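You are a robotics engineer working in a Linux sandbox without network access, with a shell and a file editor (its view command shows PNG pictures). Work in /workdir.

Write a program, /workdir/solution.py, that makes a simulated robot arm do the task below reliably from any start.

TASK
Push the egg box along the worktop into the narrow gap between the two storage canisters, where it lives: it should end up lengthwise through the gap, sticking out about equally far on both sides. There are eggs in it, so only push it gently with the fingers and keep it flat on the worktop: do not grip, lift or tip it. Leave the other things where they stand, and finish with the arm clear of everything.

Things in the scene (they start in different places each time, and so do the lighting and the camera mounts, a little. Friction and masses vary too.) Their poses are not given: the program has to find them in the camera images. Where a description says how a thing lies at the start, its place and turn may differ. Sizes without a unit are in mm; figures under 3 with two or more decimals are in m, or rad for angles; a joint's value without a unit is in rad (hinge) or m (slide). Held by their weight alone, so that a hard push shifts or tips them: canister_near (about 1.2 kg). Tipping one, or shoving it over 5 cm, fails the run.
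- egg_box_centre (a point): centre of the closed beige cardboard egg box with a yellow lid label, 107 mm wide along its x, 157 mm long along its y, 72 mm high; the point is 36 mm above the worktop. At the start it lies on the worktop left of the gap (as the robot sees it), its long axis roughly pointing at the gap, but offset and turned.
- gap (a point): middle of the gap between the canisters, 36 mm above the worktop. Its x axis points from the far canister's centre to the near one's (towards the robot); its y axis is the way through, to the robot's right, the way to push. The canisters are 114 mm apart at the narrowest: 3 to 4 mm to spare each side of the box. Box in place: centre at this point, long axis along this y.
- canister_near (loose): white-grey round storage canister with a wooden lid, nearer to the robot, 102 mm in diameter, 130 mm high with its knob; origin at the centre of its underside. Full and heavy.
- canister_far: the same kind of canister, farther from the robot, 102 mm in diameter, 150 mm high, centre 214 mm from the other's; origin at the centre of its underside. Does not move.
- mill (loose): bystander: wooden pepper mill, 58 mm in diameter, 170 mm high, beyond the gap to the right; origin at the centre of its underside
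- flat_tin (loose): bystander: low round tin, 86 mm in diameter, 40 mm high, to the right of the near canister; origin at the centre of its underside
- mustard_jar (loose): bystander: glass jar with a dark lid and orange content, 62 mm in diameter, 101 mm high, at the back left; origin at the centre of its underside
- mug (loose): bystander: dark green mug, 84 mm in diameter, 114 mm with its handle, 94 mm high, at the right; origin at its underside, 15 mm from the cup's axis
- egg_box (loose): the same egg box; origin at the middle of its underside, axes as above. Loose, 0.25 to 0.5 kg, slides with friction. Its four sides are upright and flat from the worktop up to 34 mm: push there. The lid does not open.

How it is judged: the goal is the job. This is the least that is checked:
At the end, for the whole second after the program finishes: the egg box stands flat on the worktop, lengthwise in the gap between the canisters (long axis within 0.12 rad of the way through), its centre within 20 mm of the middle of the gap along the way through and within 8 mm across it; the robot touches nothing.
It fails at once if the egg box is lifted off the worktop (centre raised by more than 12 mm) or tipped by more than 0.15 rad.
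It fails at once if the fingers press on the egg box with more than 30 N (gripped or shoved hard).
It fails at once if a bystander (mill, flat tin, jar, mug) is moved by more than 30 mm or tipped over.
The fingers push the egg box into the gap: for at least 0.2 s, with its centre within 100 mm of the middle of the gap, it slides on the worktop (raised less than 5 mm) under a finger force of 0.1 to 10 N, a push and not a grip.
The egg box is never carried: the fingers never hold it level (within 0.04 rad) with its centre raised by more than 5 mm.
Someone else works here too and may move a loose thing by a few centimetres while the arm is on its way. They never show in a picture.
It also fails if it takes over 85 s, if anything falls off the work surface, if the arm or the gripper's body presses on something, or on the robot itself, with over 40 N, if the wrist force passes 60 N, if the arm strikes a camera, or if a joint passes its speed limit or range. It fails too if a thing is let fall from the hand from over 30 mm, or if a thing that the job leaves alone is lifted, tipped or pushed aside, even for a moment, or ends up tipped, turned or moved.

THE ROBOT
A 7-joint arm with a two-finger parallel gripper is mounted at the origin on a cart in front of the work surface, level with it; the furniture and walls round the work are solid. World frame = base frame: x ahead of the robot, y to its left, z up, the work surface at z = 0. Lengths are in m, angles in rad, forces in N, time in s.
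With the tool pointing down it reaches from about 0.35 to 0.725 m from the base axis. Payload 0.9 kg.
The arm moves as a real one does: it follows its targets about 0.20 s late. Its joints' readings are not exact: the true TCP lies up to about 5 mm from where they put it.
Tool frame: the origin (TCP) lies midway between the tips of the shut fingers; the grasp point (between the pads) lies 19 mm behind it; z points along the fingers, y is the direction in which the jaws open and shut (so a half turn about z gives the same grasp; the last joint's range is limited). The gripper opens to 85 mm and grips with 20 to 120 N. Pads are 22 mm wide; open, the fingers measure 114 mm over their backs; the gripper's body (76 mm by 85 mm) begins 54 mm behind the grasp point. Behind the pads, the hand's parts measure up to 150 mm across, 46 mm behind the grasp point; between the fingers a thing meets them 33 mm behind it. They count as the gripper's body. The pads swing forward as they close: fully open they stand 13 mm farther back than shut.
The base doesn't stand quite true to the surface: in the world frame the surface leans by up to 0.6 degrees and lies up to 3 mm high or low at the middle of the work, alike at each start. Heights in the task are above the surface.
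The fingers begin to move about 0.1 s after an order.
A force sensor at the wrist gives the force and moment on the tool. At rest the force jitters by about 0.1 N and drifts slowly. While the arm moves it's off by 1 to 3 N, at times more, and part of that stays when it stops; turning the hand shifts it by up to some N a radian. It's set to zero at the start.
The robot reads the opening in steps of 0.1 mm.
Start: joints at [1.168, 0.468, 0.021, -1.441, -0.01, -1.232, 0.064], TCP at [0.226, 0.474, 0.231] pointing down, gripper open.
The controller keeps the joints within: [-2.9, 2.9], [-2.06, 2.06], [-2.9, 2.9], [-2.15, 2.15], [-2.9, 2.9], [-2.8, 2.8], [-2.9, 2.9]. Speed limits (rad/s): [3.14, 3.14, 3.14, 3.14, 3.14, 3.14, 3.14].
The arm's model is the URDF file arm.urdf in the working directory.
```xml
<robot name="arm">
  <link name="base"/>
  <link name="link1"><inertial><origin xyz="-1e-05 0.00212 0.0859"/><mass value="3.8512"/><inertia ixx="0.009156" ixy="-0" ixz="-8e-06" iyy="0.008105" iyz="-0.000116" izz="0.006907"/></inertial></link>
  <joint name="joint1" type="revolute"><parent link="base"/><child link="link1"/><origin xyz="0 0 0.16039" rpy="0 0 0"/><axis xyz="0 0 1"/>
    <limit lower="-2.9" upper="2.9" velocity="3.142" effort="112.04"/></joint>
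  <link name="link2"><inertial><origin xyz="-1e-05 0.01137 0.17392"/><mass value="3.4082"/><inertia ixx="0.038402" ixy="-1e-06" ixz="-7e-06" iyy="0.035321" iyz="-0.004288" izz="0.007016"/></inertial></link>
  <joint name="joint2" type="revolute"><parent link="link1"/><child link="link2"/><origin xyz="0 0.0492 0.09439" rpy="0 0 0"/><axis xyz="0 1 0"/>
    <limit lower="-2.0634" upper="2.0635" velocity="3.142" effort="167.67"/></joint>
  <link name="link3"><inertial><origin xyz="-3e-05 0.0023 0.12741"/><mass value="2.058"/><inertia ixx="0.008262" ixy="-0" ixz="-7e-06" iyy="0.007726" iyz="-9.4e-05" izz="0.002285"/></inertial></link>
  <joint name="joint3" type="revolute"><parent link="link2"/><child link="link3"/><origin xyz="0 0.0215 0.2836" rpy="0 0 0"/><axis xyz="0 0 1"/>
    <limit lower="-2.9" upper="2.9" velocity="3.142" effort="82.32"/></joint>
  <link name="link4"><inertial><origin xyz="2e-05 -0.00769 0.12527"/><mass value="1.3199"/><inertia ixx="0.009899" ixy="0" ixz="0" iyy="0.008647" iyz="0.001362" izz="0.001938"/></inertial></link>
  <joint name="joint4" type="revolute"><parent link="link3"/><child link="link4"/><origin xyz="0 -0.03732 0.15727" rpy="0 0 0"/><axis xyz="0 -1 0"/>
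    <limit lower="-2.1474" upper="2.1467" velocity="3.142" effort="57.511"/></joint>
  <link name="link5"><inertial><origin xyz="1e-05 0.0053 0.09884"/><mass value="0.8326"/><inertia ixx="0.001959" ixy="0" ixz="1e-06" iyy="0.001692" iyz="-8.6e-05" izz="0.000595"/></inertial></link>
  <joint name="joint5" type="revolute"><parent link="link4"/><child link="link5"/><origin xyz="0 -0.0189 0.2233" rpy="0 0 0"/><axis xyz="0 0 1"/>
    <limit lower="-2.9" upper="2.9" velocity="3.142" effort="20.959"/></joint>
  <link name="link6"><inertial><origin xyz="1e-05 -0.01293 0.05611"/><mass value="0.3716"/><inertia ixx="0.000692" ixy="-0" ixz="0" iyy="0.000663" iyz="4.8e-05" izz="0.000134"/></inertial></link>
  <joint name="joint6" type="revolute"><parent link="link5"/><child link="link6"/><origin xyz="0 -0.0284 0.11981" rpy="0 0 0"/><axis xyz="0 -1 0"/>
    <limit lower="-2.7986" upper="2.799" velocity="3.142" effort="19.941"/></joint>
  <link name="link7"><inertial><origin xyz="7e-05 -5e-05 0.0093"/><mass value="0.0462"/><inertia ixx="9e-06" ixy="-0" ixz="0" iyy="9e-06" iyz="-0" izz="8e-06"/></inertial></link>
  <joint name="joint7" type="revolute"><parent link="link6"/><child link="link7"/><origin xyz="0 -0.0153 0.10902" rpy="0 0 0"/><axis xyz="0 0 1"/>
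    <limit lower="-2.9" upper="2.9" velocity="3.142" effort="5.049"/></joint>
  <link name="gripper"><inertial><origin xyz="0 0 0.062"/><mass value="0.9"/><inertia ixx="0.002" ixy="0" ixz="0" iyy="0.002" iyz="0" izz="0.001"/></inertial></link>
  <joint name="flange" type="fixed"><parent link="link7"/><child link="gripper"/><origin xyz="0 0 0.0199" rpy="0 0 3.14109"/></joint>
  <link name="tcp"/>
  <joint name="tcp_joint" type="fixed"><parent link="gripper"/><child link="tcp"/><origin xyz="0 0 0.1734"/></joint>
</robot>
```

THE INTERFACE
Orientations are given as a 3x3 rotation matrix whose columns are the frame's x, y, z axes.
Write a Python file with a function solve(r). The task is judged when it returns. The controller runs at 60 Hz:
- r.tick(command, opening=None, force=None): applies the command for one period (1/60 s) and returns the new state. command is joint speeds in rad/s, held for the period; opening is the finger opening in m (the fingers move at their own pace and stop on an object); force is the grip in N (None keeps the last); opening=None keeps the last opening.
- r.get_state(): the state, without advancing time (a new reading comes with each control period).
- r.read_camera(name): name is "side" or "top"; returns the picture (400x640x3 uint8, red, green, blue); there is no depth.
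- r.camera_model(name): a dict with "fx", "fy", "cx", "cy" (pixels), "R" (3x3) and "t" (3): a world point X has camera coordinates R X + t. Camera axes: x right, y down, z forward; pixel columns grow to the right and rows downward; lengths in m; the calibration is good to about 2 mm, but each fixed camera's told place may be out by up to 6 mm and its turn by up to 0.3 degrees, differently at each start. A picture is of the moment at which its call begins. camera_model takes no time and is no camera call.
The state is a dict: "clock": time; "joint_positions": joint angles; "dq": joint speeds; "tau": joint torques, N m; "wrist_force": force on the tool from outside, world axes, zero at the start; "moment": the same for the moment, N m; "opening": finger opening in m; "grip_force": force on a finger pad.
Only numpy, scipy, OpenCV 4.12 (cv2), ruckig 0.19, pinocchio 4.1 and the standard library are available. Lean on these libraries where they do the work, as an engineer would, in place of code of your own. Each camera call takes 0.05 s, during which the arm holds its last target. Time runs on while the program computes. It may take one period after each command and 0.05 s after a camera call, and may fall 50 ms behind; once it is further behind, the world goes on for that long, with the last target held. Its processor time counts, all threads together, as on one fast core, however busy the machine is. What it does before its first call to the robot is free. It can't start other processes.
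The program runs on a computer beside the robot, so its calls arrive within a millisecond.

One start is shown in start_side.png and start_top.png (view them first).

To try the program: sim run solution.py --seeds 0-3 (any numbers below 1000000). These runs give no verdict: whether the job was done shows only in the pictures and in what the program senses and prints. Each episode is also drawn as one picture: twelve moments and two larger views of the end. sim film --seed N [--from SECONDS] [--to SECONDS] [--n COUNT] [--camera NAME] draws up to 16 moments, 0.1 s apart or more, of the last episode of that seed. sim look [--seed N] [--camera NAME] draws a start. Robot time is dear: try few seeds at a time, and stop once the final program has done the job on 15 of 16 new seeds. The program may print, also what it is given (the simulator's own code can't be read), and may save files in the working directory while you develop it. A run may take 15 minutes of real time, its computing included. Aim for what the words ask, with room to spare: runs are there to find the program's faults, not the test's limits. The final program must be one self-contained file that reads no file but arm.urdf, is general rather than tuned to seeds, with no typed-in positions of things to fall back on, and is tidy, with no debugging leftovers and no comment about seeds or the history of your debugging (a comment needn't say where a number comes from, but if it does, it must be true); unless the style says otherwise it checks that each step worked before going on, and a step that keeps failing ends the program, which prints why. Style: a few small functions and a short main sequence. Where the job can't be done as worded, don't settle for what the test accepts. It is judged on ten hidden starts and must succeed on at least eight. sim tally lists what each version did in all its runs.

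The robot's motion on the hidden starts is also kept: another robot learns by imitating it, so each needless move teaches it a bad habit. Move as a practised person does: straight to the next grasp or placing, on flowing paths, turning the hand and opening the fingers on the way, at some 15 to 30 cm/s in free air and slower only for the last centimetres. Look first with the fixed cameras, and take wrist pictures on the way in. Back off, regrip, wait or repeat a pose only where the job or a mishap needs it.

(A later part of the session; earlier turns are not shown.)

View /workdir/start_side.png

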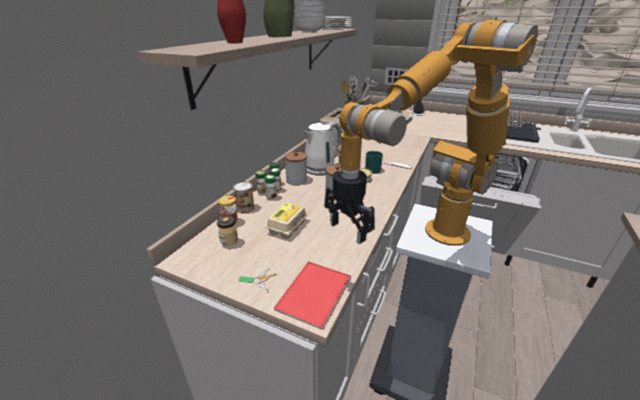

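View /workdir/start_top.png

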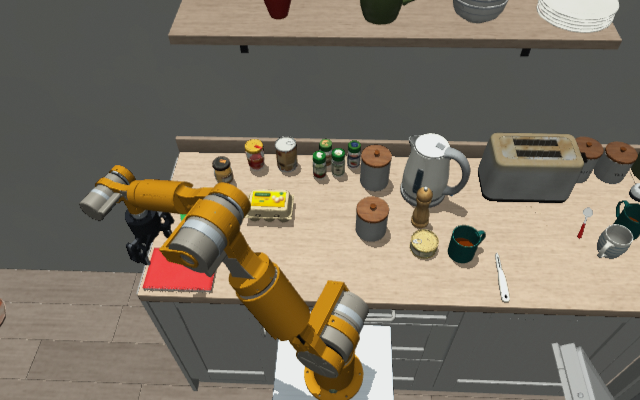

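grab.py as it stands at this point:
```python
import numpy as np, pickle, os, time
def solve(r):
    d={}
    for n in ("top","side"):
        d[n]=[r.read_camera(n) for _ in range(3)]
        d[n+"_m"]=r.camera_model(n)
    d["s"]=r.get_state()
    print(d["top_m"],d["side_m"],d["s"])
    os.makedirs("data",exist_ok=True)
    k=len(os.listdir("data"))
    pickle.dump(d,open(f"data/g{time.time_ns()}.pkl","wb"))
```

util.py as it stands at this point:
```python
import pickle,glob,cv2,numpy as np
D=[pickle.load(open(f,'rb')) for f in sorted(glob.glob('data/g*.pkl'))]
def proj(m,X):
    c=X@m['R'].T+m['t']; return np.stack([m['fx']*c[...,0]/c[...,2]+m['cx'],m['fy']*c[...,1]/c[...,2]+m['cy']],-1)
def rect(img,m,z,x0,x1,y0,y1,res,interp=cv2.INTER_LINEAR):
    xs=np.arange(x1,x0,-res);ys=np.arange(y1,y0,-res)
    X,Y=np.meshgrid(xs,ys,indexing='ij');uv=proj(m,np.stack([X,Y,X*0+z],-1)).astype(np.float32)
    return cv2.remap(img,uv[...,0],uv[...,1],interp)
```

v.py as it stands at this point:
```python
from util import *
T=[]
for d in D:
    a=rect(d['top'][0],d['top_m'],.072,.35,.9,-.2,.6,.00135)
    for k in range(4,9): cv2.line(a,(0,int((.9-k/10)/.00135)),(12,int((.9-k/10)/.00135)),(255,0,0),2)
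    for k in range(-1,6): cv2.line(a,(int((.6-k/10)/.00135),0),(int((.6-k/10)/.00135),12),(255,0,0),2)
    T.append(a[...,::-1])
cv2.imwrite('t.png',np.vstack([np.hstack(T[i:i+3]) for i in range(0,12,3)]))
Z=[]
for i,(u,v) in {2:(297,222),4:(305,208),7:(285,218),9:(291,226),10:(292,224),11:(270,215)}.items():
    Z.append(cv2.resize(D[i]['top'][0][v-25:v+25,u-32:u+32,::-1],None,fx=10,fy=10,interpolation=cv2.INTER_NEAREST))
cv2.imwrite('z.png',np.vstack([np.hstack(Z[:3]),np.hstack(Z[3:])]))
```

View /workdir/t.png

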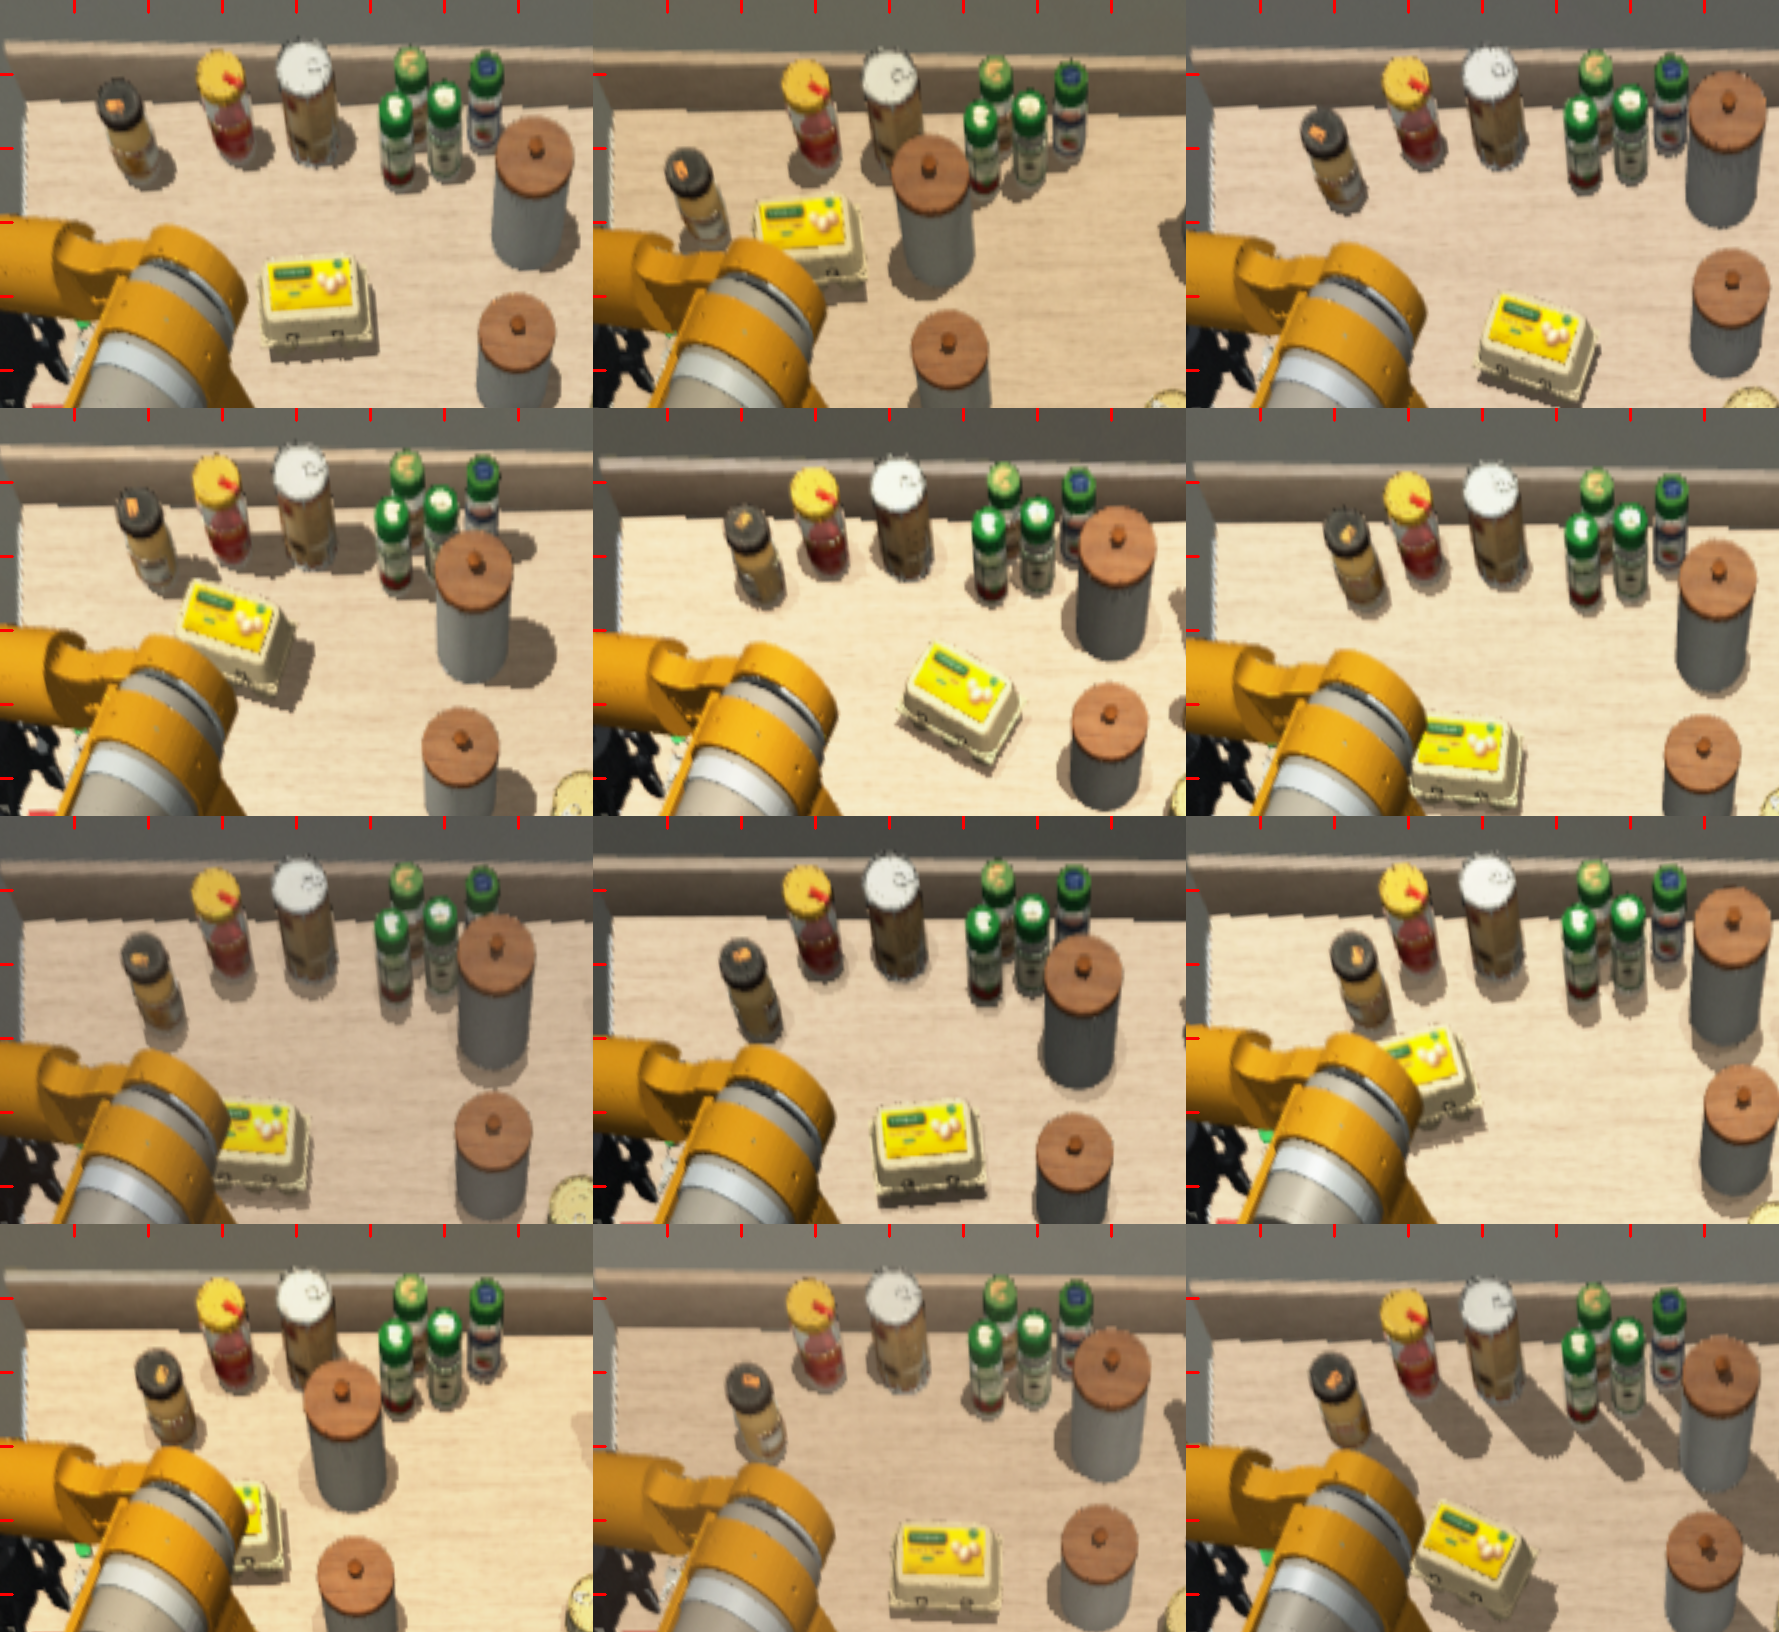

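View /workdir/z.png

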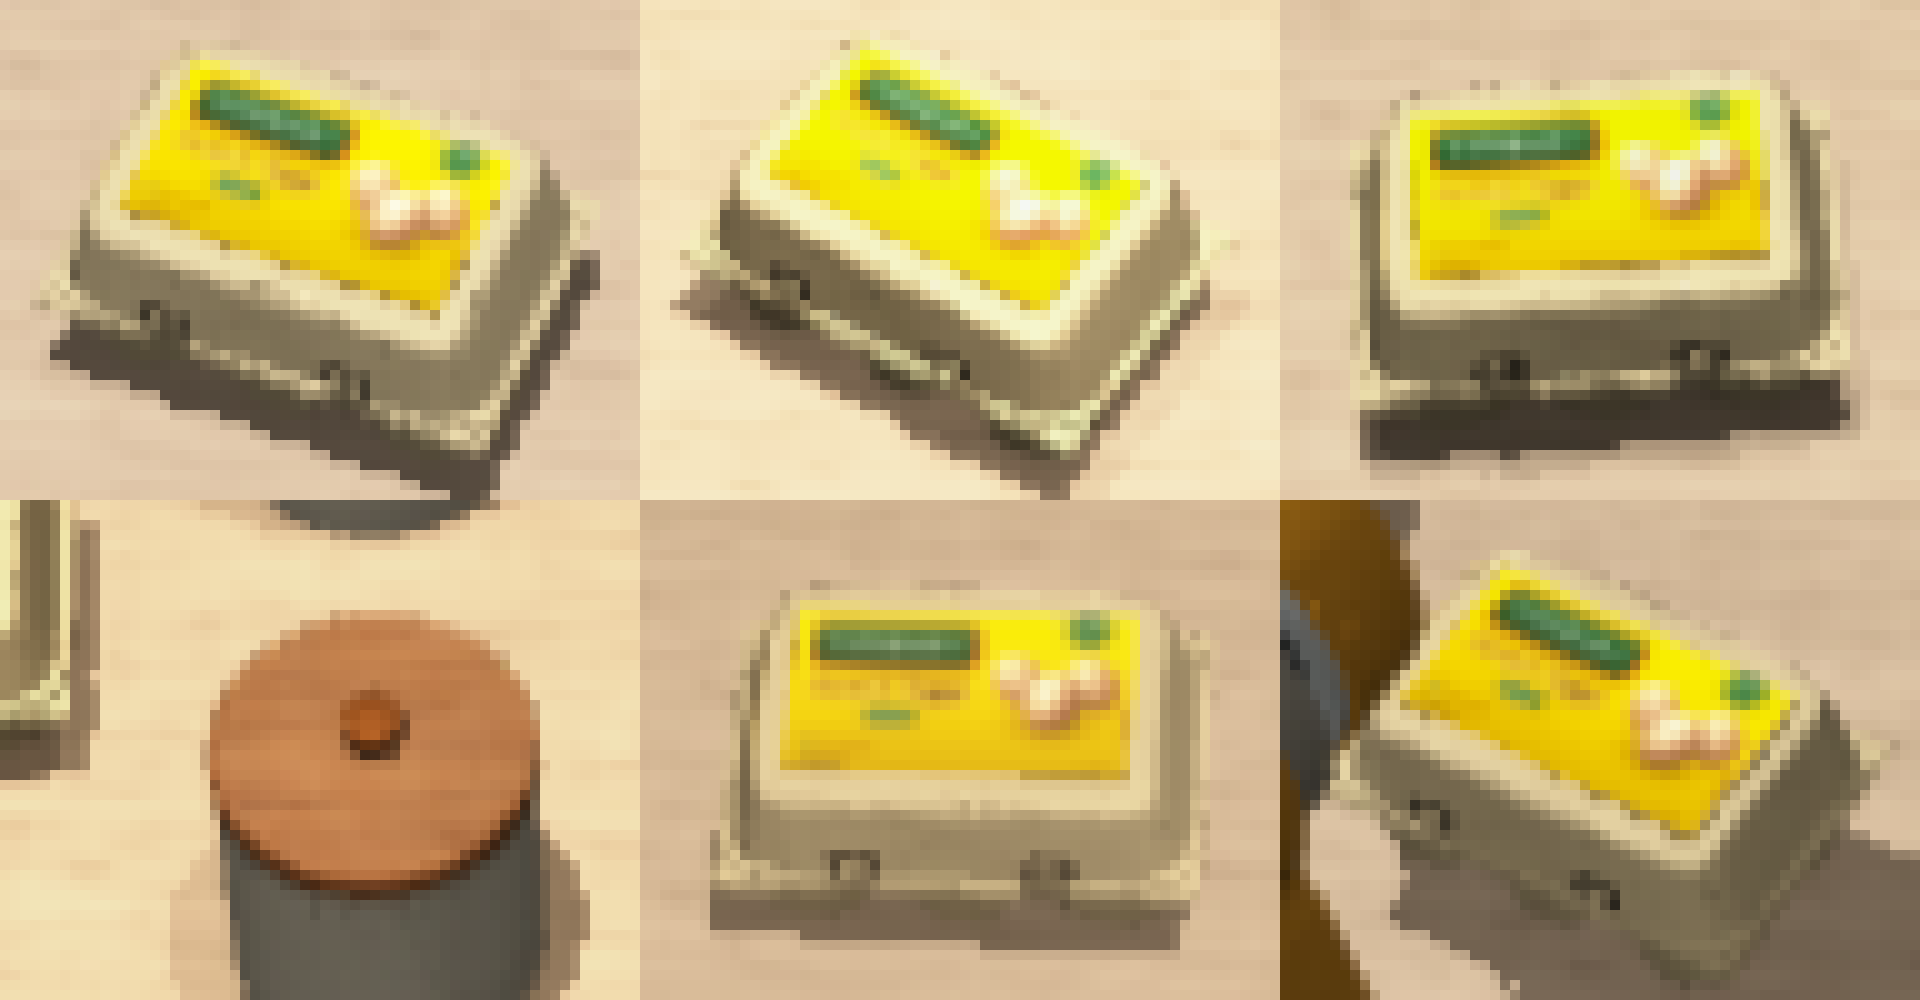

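```bash
cd /workdir; sim run grab.py --seeds 12-39 | grep -c ran; cat > v.py <<'E'
from util import *
T=[]
for d in D[12:40]:
    a=rect(d['top'][0],d['top_m'],.072,.3,.85,-.25,.6,.0018)
    T.append(a[...,::-1])
cv2.imwrite('t.png',np.vstack([np.hstack(T[i:i+4]) for i in range(0,28,4)]))
for i in (0,4,6,7,11):
  for c,pts in(('top',[(.57,.2)]),):
    print(i)
d=D[10];np.set_printoptions(linewidth=250)
print(d['top'][0][205:235,290].T);print(d['top'][0][205:245,362].T)
E
python v.py
```

View /workdir/t.png

```text
28
0
4
6
7
11
[[210 214 201 228 230 240 187  98 100  80 133 230 223 191 230 243 242 240 235 232 229 226 228 225 221 194 163 150 152 155]
 [182 185 173 207 210 222 171 128 135 109 113 183 174 149 187 208 206 202 197 192 186 195 206 201 197 172 143 131 133 136]
 [147 151 139 157 145  72  50  67  87  63  43  29  40  60  44  22  17  20  22  23  23 120 153 152 148 128 105  97  98  99]]
[[164 169 165 165 164 160 155 151 159 163 161 164 168 171 168 162 161 162 160 159 159 163 164 126  99 119 126 126 126 127 127 127 127 126 126 127 125 122 120 117]
 [112 117 114 113 113 108 106 105 110 111 112 115 119 121 119 113 111 112 110 111 111 114 109  81  69 109 121 119 120 121 120 121 120 120 120 119 117 115 114 111]
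 [ 76  78  74  75  75  73  72  71  74  75  75  77  79  81  80  76  75  74  74  74  76  77  69  49  45  95 107 106 108 108 108 109 108 107 108 107 106 103 101  99]]
```

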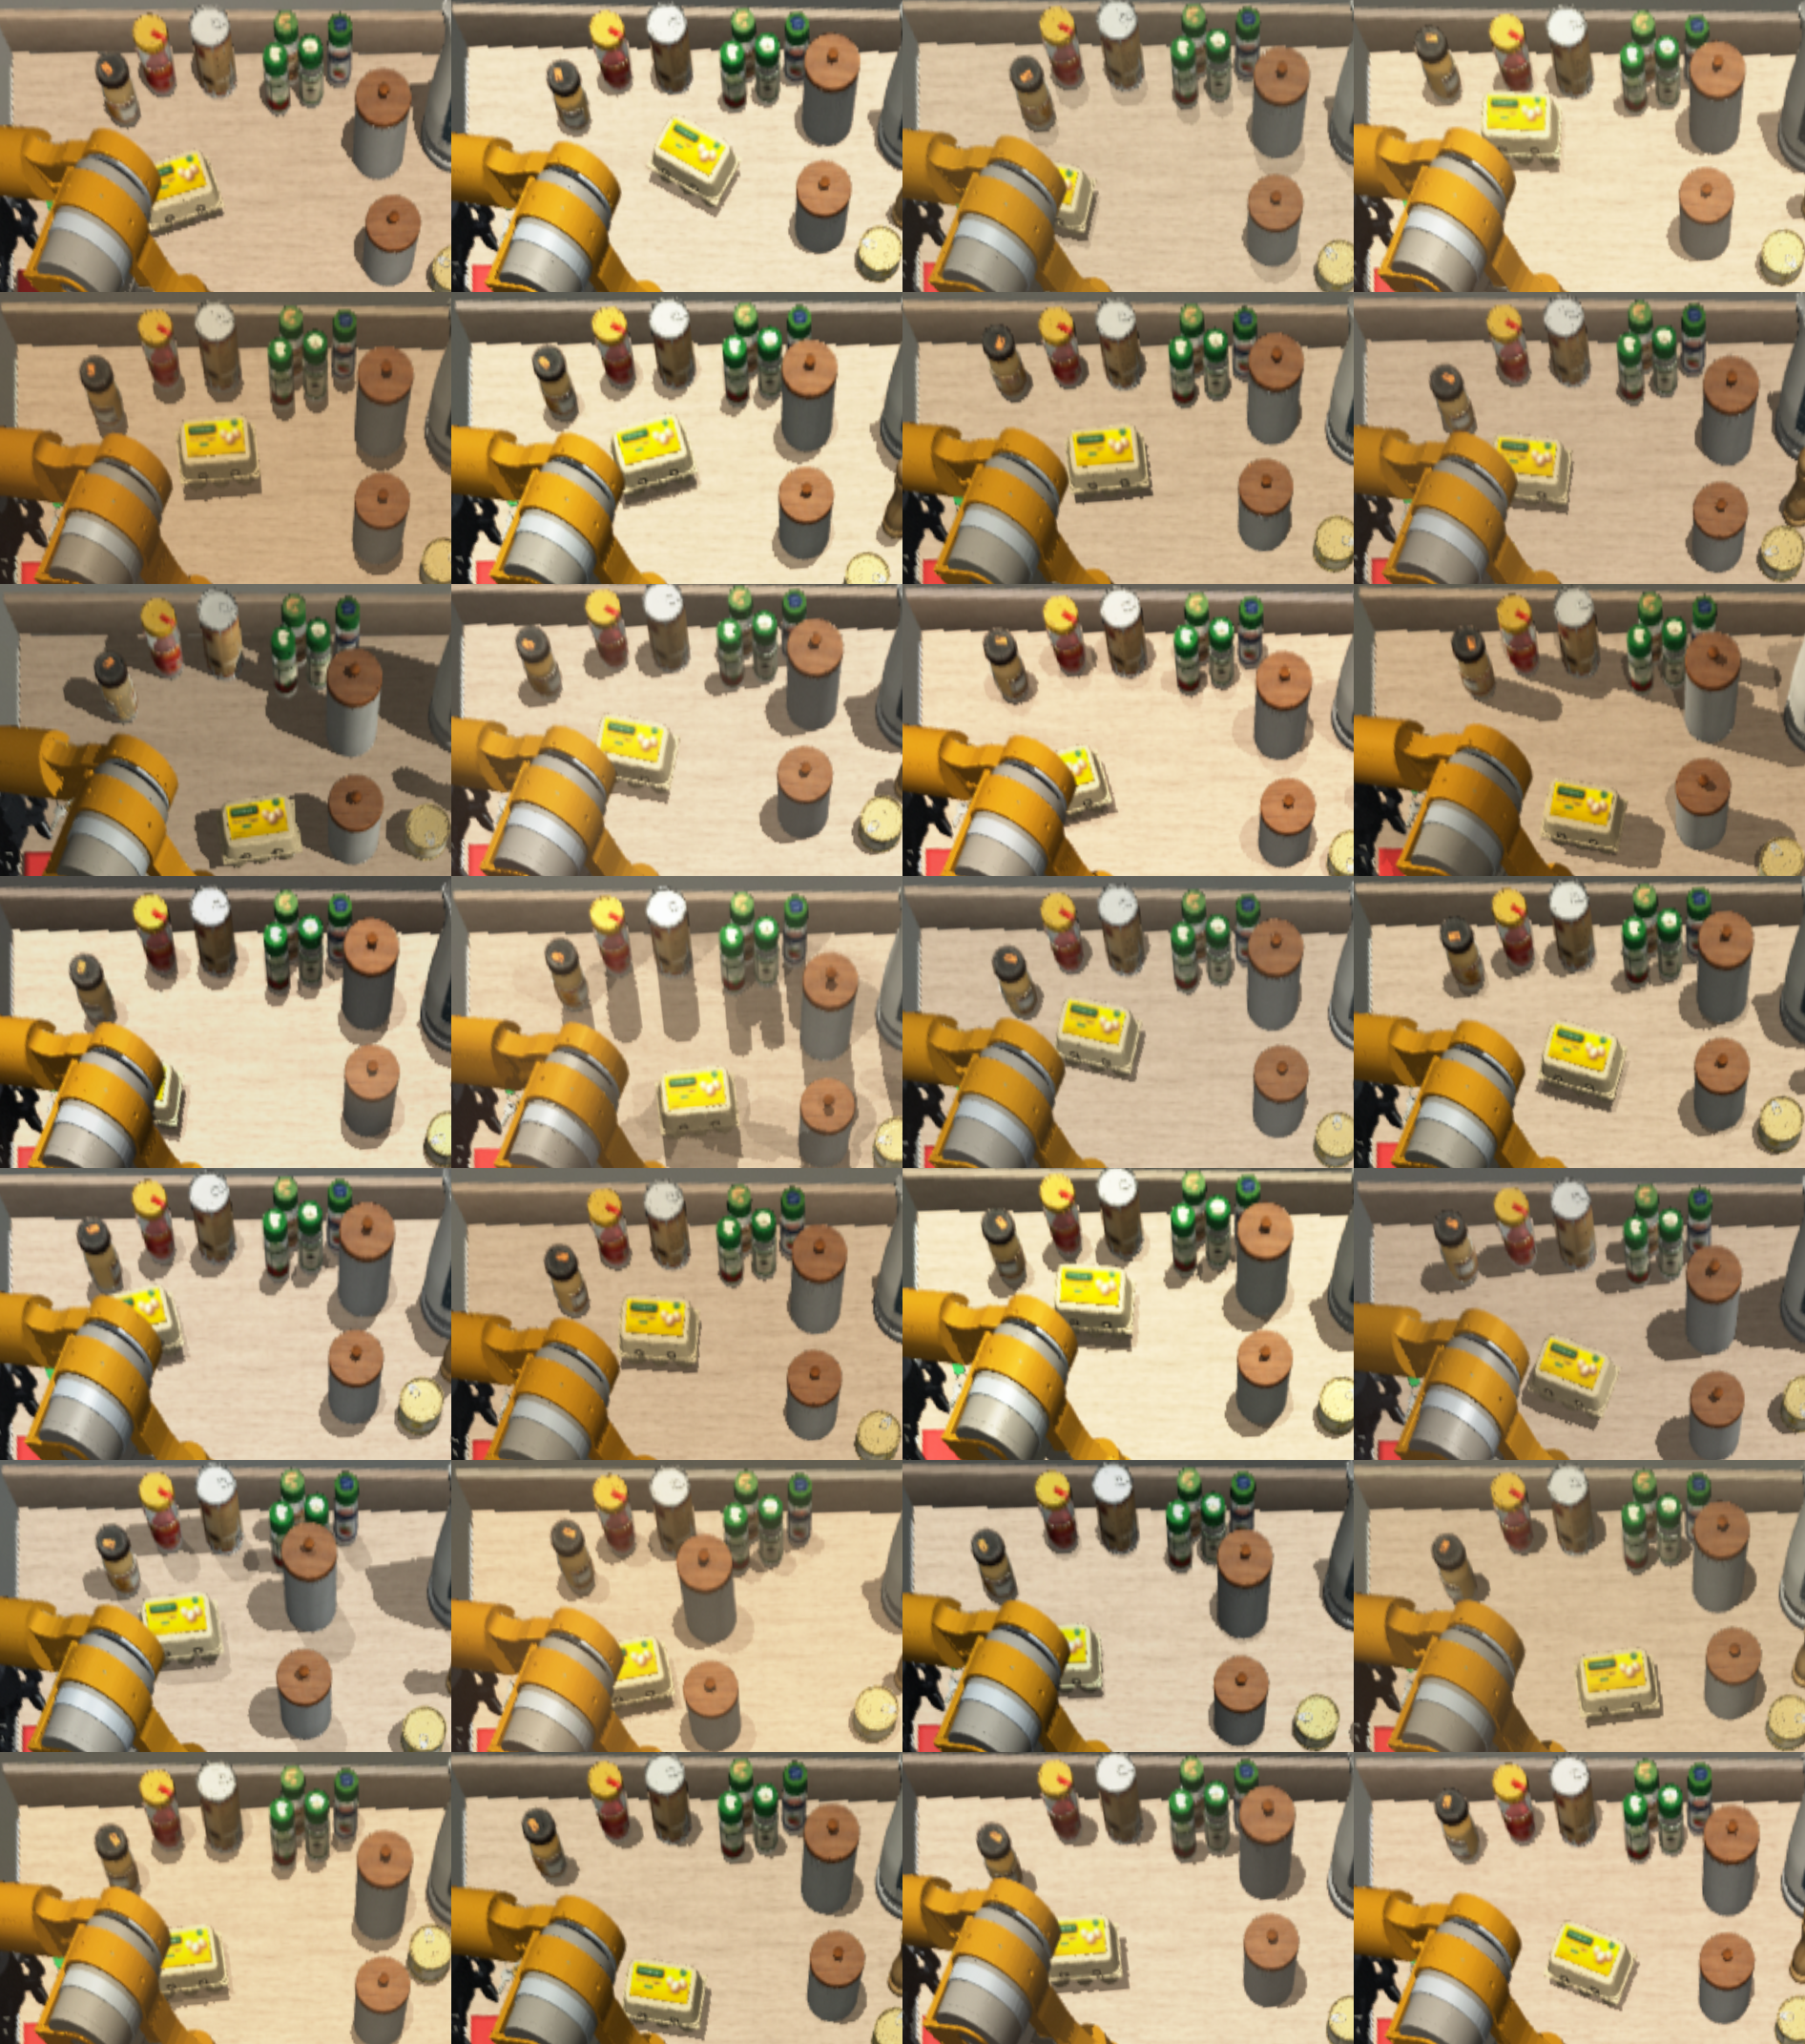

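```bash
cd /workdir; cat > vis.py <<'E'
import cv2, numpy as np
from scipy.optimize import least_squares
BOX_HALF = np.array([0.0785, 0.0535])
LABEL_HALF = np.array([0.056, 0.034]); LABEL_Z=0.072
LID_R=0.051; LID_Z=(0.112,0.132)
CELL=0.004
GRID=np.stack(np.meshgrid(np.arange(0.25,0.85,CELL),np.arange(-0.35,0.65,CELL),indexing='ij'),-1)
def place(pose, pts):
    pose=np.asarray(pose); c,s=np.cos(pose[...,2:3]),np.sin(pose[...,2:3])
    return np.stack([pose[...,0:1]+c*pts[:,0]-s*pts[:,1],pose[...,1:2]+s*pts[:,0]+c*pts[:,1]],-1)
class View:
    def __init__(s,img,m): s.img=img.astype(np.float32)+1; s.m=m
    def pixels(s,xy,z):
        m=s.m; c=xy@m['R'][:,:2].T+np.multiply.outer(z,m['R'][:,2])+m['t']
        return (c[...,:2]/c[...,2:]*[m['fx'],m['fy']]+[m['cx'],m['cy']]).astype(np.float32)
    def colours(s,xy,z):
        return cv2.split(cv2.remap(s.img,s.pixels(xy,z),None,cv2.INTER_LINEAR,borderMode=cv2.BORDER_REPLICATE))
def is_yellow(r,g,b): return (b<0.5*g)&(g>0.78*r)&(r>0.85*g)
STEPS=np.linspace(-0.008,0.008,17)
def crossings(level):
    """offset at which a 0..1 profile falls through 1/2"""
    lo=level[:,:4].max(1,keepdims=True); hi=level[:,-5:].min(1,keepdims=True)
def label_outline(H):
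    a=np.linspace(-1,1,22)*(H[0]-.006); b=np.linspace(-1,1,13)*(H[1]-.006)
    P=[];N=[]
    for s in(-1,1):
        P+=[(x,s*H[1]) for x in a]+[(s*H[0],y) for y in b]; N+=[(0,s)]*len(a)+[(s,0)]*len(b)
    return np.array(P),np.array(N,float)
def edge(profile,level):
    """outermost place where profile rises through level"""
    rise=(profile[:,:-1]<level)&(profile[:,1:]>=level)
    k=np.argmin(np.where(rise,np.abs(STEPS[:-1]),1),1); i=np.arange(len(k))
    a,b=profile[i,k]-np.ravel(level),profile[i,k+1]-np.ravel(level)
    return STEPS[k]+(STEPS[1]-STEPS[0])*a/np.minimum(a-b,-1e-6),rise.any(1),k
def fit_label(v,pose,H=LABEL_HALF,z=LABEL_Z,size=False):
    P,N=label_outline(H); pose=np.array(pose,float)
    J=np.c_[N,P[:,0]*N[:,1]-P[:,1]*N[:,0]]
    pts=(P[:,None]+N[:,None]*STEPS[:,None]).reshape(-1,2)
    i=np.arange(len(P))
    for _ in range(5):
        r,g,b=v.colours(place(pose,pts).reshape(len(P),-1,2),z)
        blue=b/g; 
        lo=np.percentile(blue.min(1),40); hi=np.percentile(blue[:,-5:].max(1),60)
        d,ok,k=edge(blue,(lo+hi)/2)
        ki,ko=np.maximum(k-2,0),np.minimum(k+4,len(STEPS)-1)
        ok&=is_yellow(r,g,b)[i,ki]&(g[i,ko]>0.85*r[i,ko])&(g[i,ko]>0.7*g[i,ki])
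        if ok.sum()<12: return None
        w=ok/(1+(d/0.003)**2)
        Hs=J.T@(J*w[:,None])+np.diag([.1,.1,1e-4])
        step=np.linalg.solve(Hs,J.T@(w*d))
        pose=np.r_[place(pose,step[None,:2])[0],pose[2]+step[2]]
    good=ok&(np.abs(d)<0.003)
    if size: return pose,good.mean(),[d[ok&(np.abs(N[:,j])>0)].mean() for j in(0,1)],d[ok].std()
    return pose,good.mean()
def coarse(v):
    y=is_yellow(*v.colours(GRID,LABEL_Z)).astype(np.float32)
    ax=np.arange(-20,21)*CELL; pts=np.stack(np.meshgrid(ax,ax,indexing='ij'),-1).reshape(-1,2)
    best=(-1,)
    for a in -np.pi/2+np.arange(-.9,.91,.1):
        e=(np.abs(place([0,0,-a],pts))-LABEL_HALF).max(1).reshape(41,41)
        k=(1.*(e<0)-1.*((e>0.002)&(e<.014))).astype(np.float32)
        sc=cv2.filter2D(y,-1,k); ij=np.unravel_index(sc.argmax(),sc.shape)
        if sc[ij]>best[0]: best=(sc[ij],np.r_[GRID[ij],a])
    return best[0]*CELL**2/(4*LABEL_HALF.prod()),best[1]
def is_wood(r,g,b): return (r>1.28*g)&(r<1.9*g)&(b>0.45*g)&(b<0.85*g)
def fit_lid(v,c,z,R=LID_R,size=False):
    a=np.arange(64)*np.pi/32; N=np.c_[np.cos(a),np.sin(a)]; c=np.array(c,float);i=np.arange(64)
    for _ in range(4):
        r,g,b=v.colours(c+N[:,None]*(R+STEPS)[:,None],z)
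        red=g/r
        d,ok,k=edge(red,(np.median(red[:,:3])+np.clip(red[:,-3:].mean(1,keepdims=True),.8,1))/2)
        ok&=is_wood(r,g,b)[:,0]&(red[:,-1]>.78)
        w=ok/(1+(d/0.003)**2)
        J=np.c_[N,N[:,0]**2,N[:,1]**2]
        s=np.linalg.solve(J.T@(J*w[:,None])+.05*np.eye(4),J.T@(w*d)); c+=s[:2]
    return c,ok.mean(),s[2:],(d-J@s)[ok].std()
def lids(v):
    ax=np.arange(-17,18)*CELL; rr=np.hypot(*np.meshgrid(ax,ax))
    k=((rr<LID_R)*1.-(rr>LID_R+.003)*(rr<LID_R+.015)).astype(np.float32); k/=(k>0).sum()
    sc=cv2.filter2D(is_wood(*v.colours(GRID,np.mean(LID_Z))).astype(np.float32),-1,k)
    out=[]
    for _ in range(2):
        ij=np.unravel_index(sc.argmax(),sc.shape); out.append((GRID[ij],sc[ij])); sc[np.linalg.norm(GRID-GRID[ij],axis=-1)<.1]=0
    out.sort(key=lambda o:o[0][0]); return out
E
cat > v.py <<'E'
from util import *; from vis import *
np.set_printoptions(precision=3,suppress=True,linewidth=220)
R=[]
for n,d in enumerate(D):
    t,s=View(d['top'][0],d['top_m']),View(d['side'][0],d['side_m'])
    L=lids(t); eye=-t.m['R'].T@t.m['t']
    F=[fit_lid(t,eye[:2]+(c-eye[:2])*(eye[2]-z)/(eye[2]-.122),z) for (c,_),z in zip(L,LID_Z)]
    fs=fit_lid(s,F[1][0],LID_Z[1])
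    ct,cs=coarse(t),coarse(s); ft,fs2=fit_label(t,ct[1],size=True),fit_label(s,cs[1],size=True)
    g=(F[0][0]+F[1][0])/2; ac=F[1][0]-F[0][0]; ga=np.arctan2(ac[1],ac[0])-np.pi/2
    use=ft if ft and ft[1]>.55 else fs2
    rel=place([0,0,-ga],(use[0][:2]-g)[None])[0]
    print(n,'gap',g,'%.3f %.4f'%(ga+np.pi/2,np.linalg.norm(ac)),'sc %.2f %.2f ok %.2f %.2f'%(L[0][1],L[1][1],F[0][1],F[1][1]),'| %.2f %.2f'%(ct[0],cs[0]),'%.2f %.2f'%(ft[1] if ft else 0,fs2[1] if fs2 else 0),use[0][:2],'rel',rel,'%.2f'%(use[0][2]-ga),'t-s',(ft[0]-fs2[0]) if ft and fs2 else None,F[1][0]-fs[0])
    R.append(dict(F=F,ft=ft,fs=fs2,fl=fs,gap=np.r_[g,ga],box=use[0]))
pickle.dump(R,open('R.pkl','wb'))
print(np.mean([r['ft'][2] for r in R if r['ft'] and r['ft'][1]>.8],0),np.mean([r['ft'][3] for r in R if r['ft'] and r['ft'][1]>.8]))
print(np.mean([r['F'][0][2] for r in R],0)*1e3,np.mean([r['F'][1][2] for r in R],0)*1e3)
T=[]
for d in D[:40]:
    t=View(d['top'][0],d['top_m']); r,g,b=t.colours(GRID,0.)
    m=~((r>.98*g)&(r<1.3*g)&(b>.68*g)&(b<.95*g))
    im=np.dstack([b,g,r]).clip(0,255).astype(np.uint8); im[m]=im[m]//2+np.uint8([120,0,0])
    T.append(cv2.resize(im[::-1,::-1],None,fx=1.55,fy=1.55))
cv2.imwrite('t.png',np.vstack([np.hstack(T[i:i+5]) for i in range(0,40,5)]))
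E
python v.py
```

View /workdir/t.png

```text
0 gap [ 0.527 -0.105] -0.099 0.2123 sc 0.97 0.98 ok 1.00 1.00 | 0.76 0.30 0.86 0.00 [0.516 0.182] rel [-0.284 -0.039] 0.18 t-s None [ 0.011 -0.003]
1 gap [0.504 0.126] 0.105 0.2116 sc 0.96 0.89 ok 1.00 0.81 | 0.75 0.34 0.69 0.00 [0.597 0.318] rel [-0.181  0.113] 0.03 t-s None [-0.005 -0.008]
2 gap [ 0.586 -0.128] 0.031 0.2130 sc 0.97 1.00 ok 1.00 1.00 | 0.73 0.18 0.69 0.00 [0.457 0.131] rel [-0.264 -0.121] -0.34 t-s None [-0.002 -0.01 ]
3 gap [ 0.519 -0.029] -0.080 0.2142 sc 0.96 0.98 ok 1.00 1.00 | 0.76 0.30 0.70 0.00 [0.617 0.293] rel [-0.33   0.072] -0.22 t-s None [ 0.006 -0.029]
4 gap [ 0.551 -0.098] -0.038 0.2123 sc 0.96 0.94 ok 1.00 0.94 | 0.75 0.28 0.67 0.00 [0.53  0.106] rel [-0.203 -0.03 ] -0.47 t-s None [-0.007 -0.017]
Traceback (most recent call last):
  File "/workdir/v.py", line 12, in <module>
    rel=place([0,0,-ga],(use[0][:2]-g)[None])[0]
                         ~~~^^^
TypeError: 'NoneType' object is not subscriptable
```

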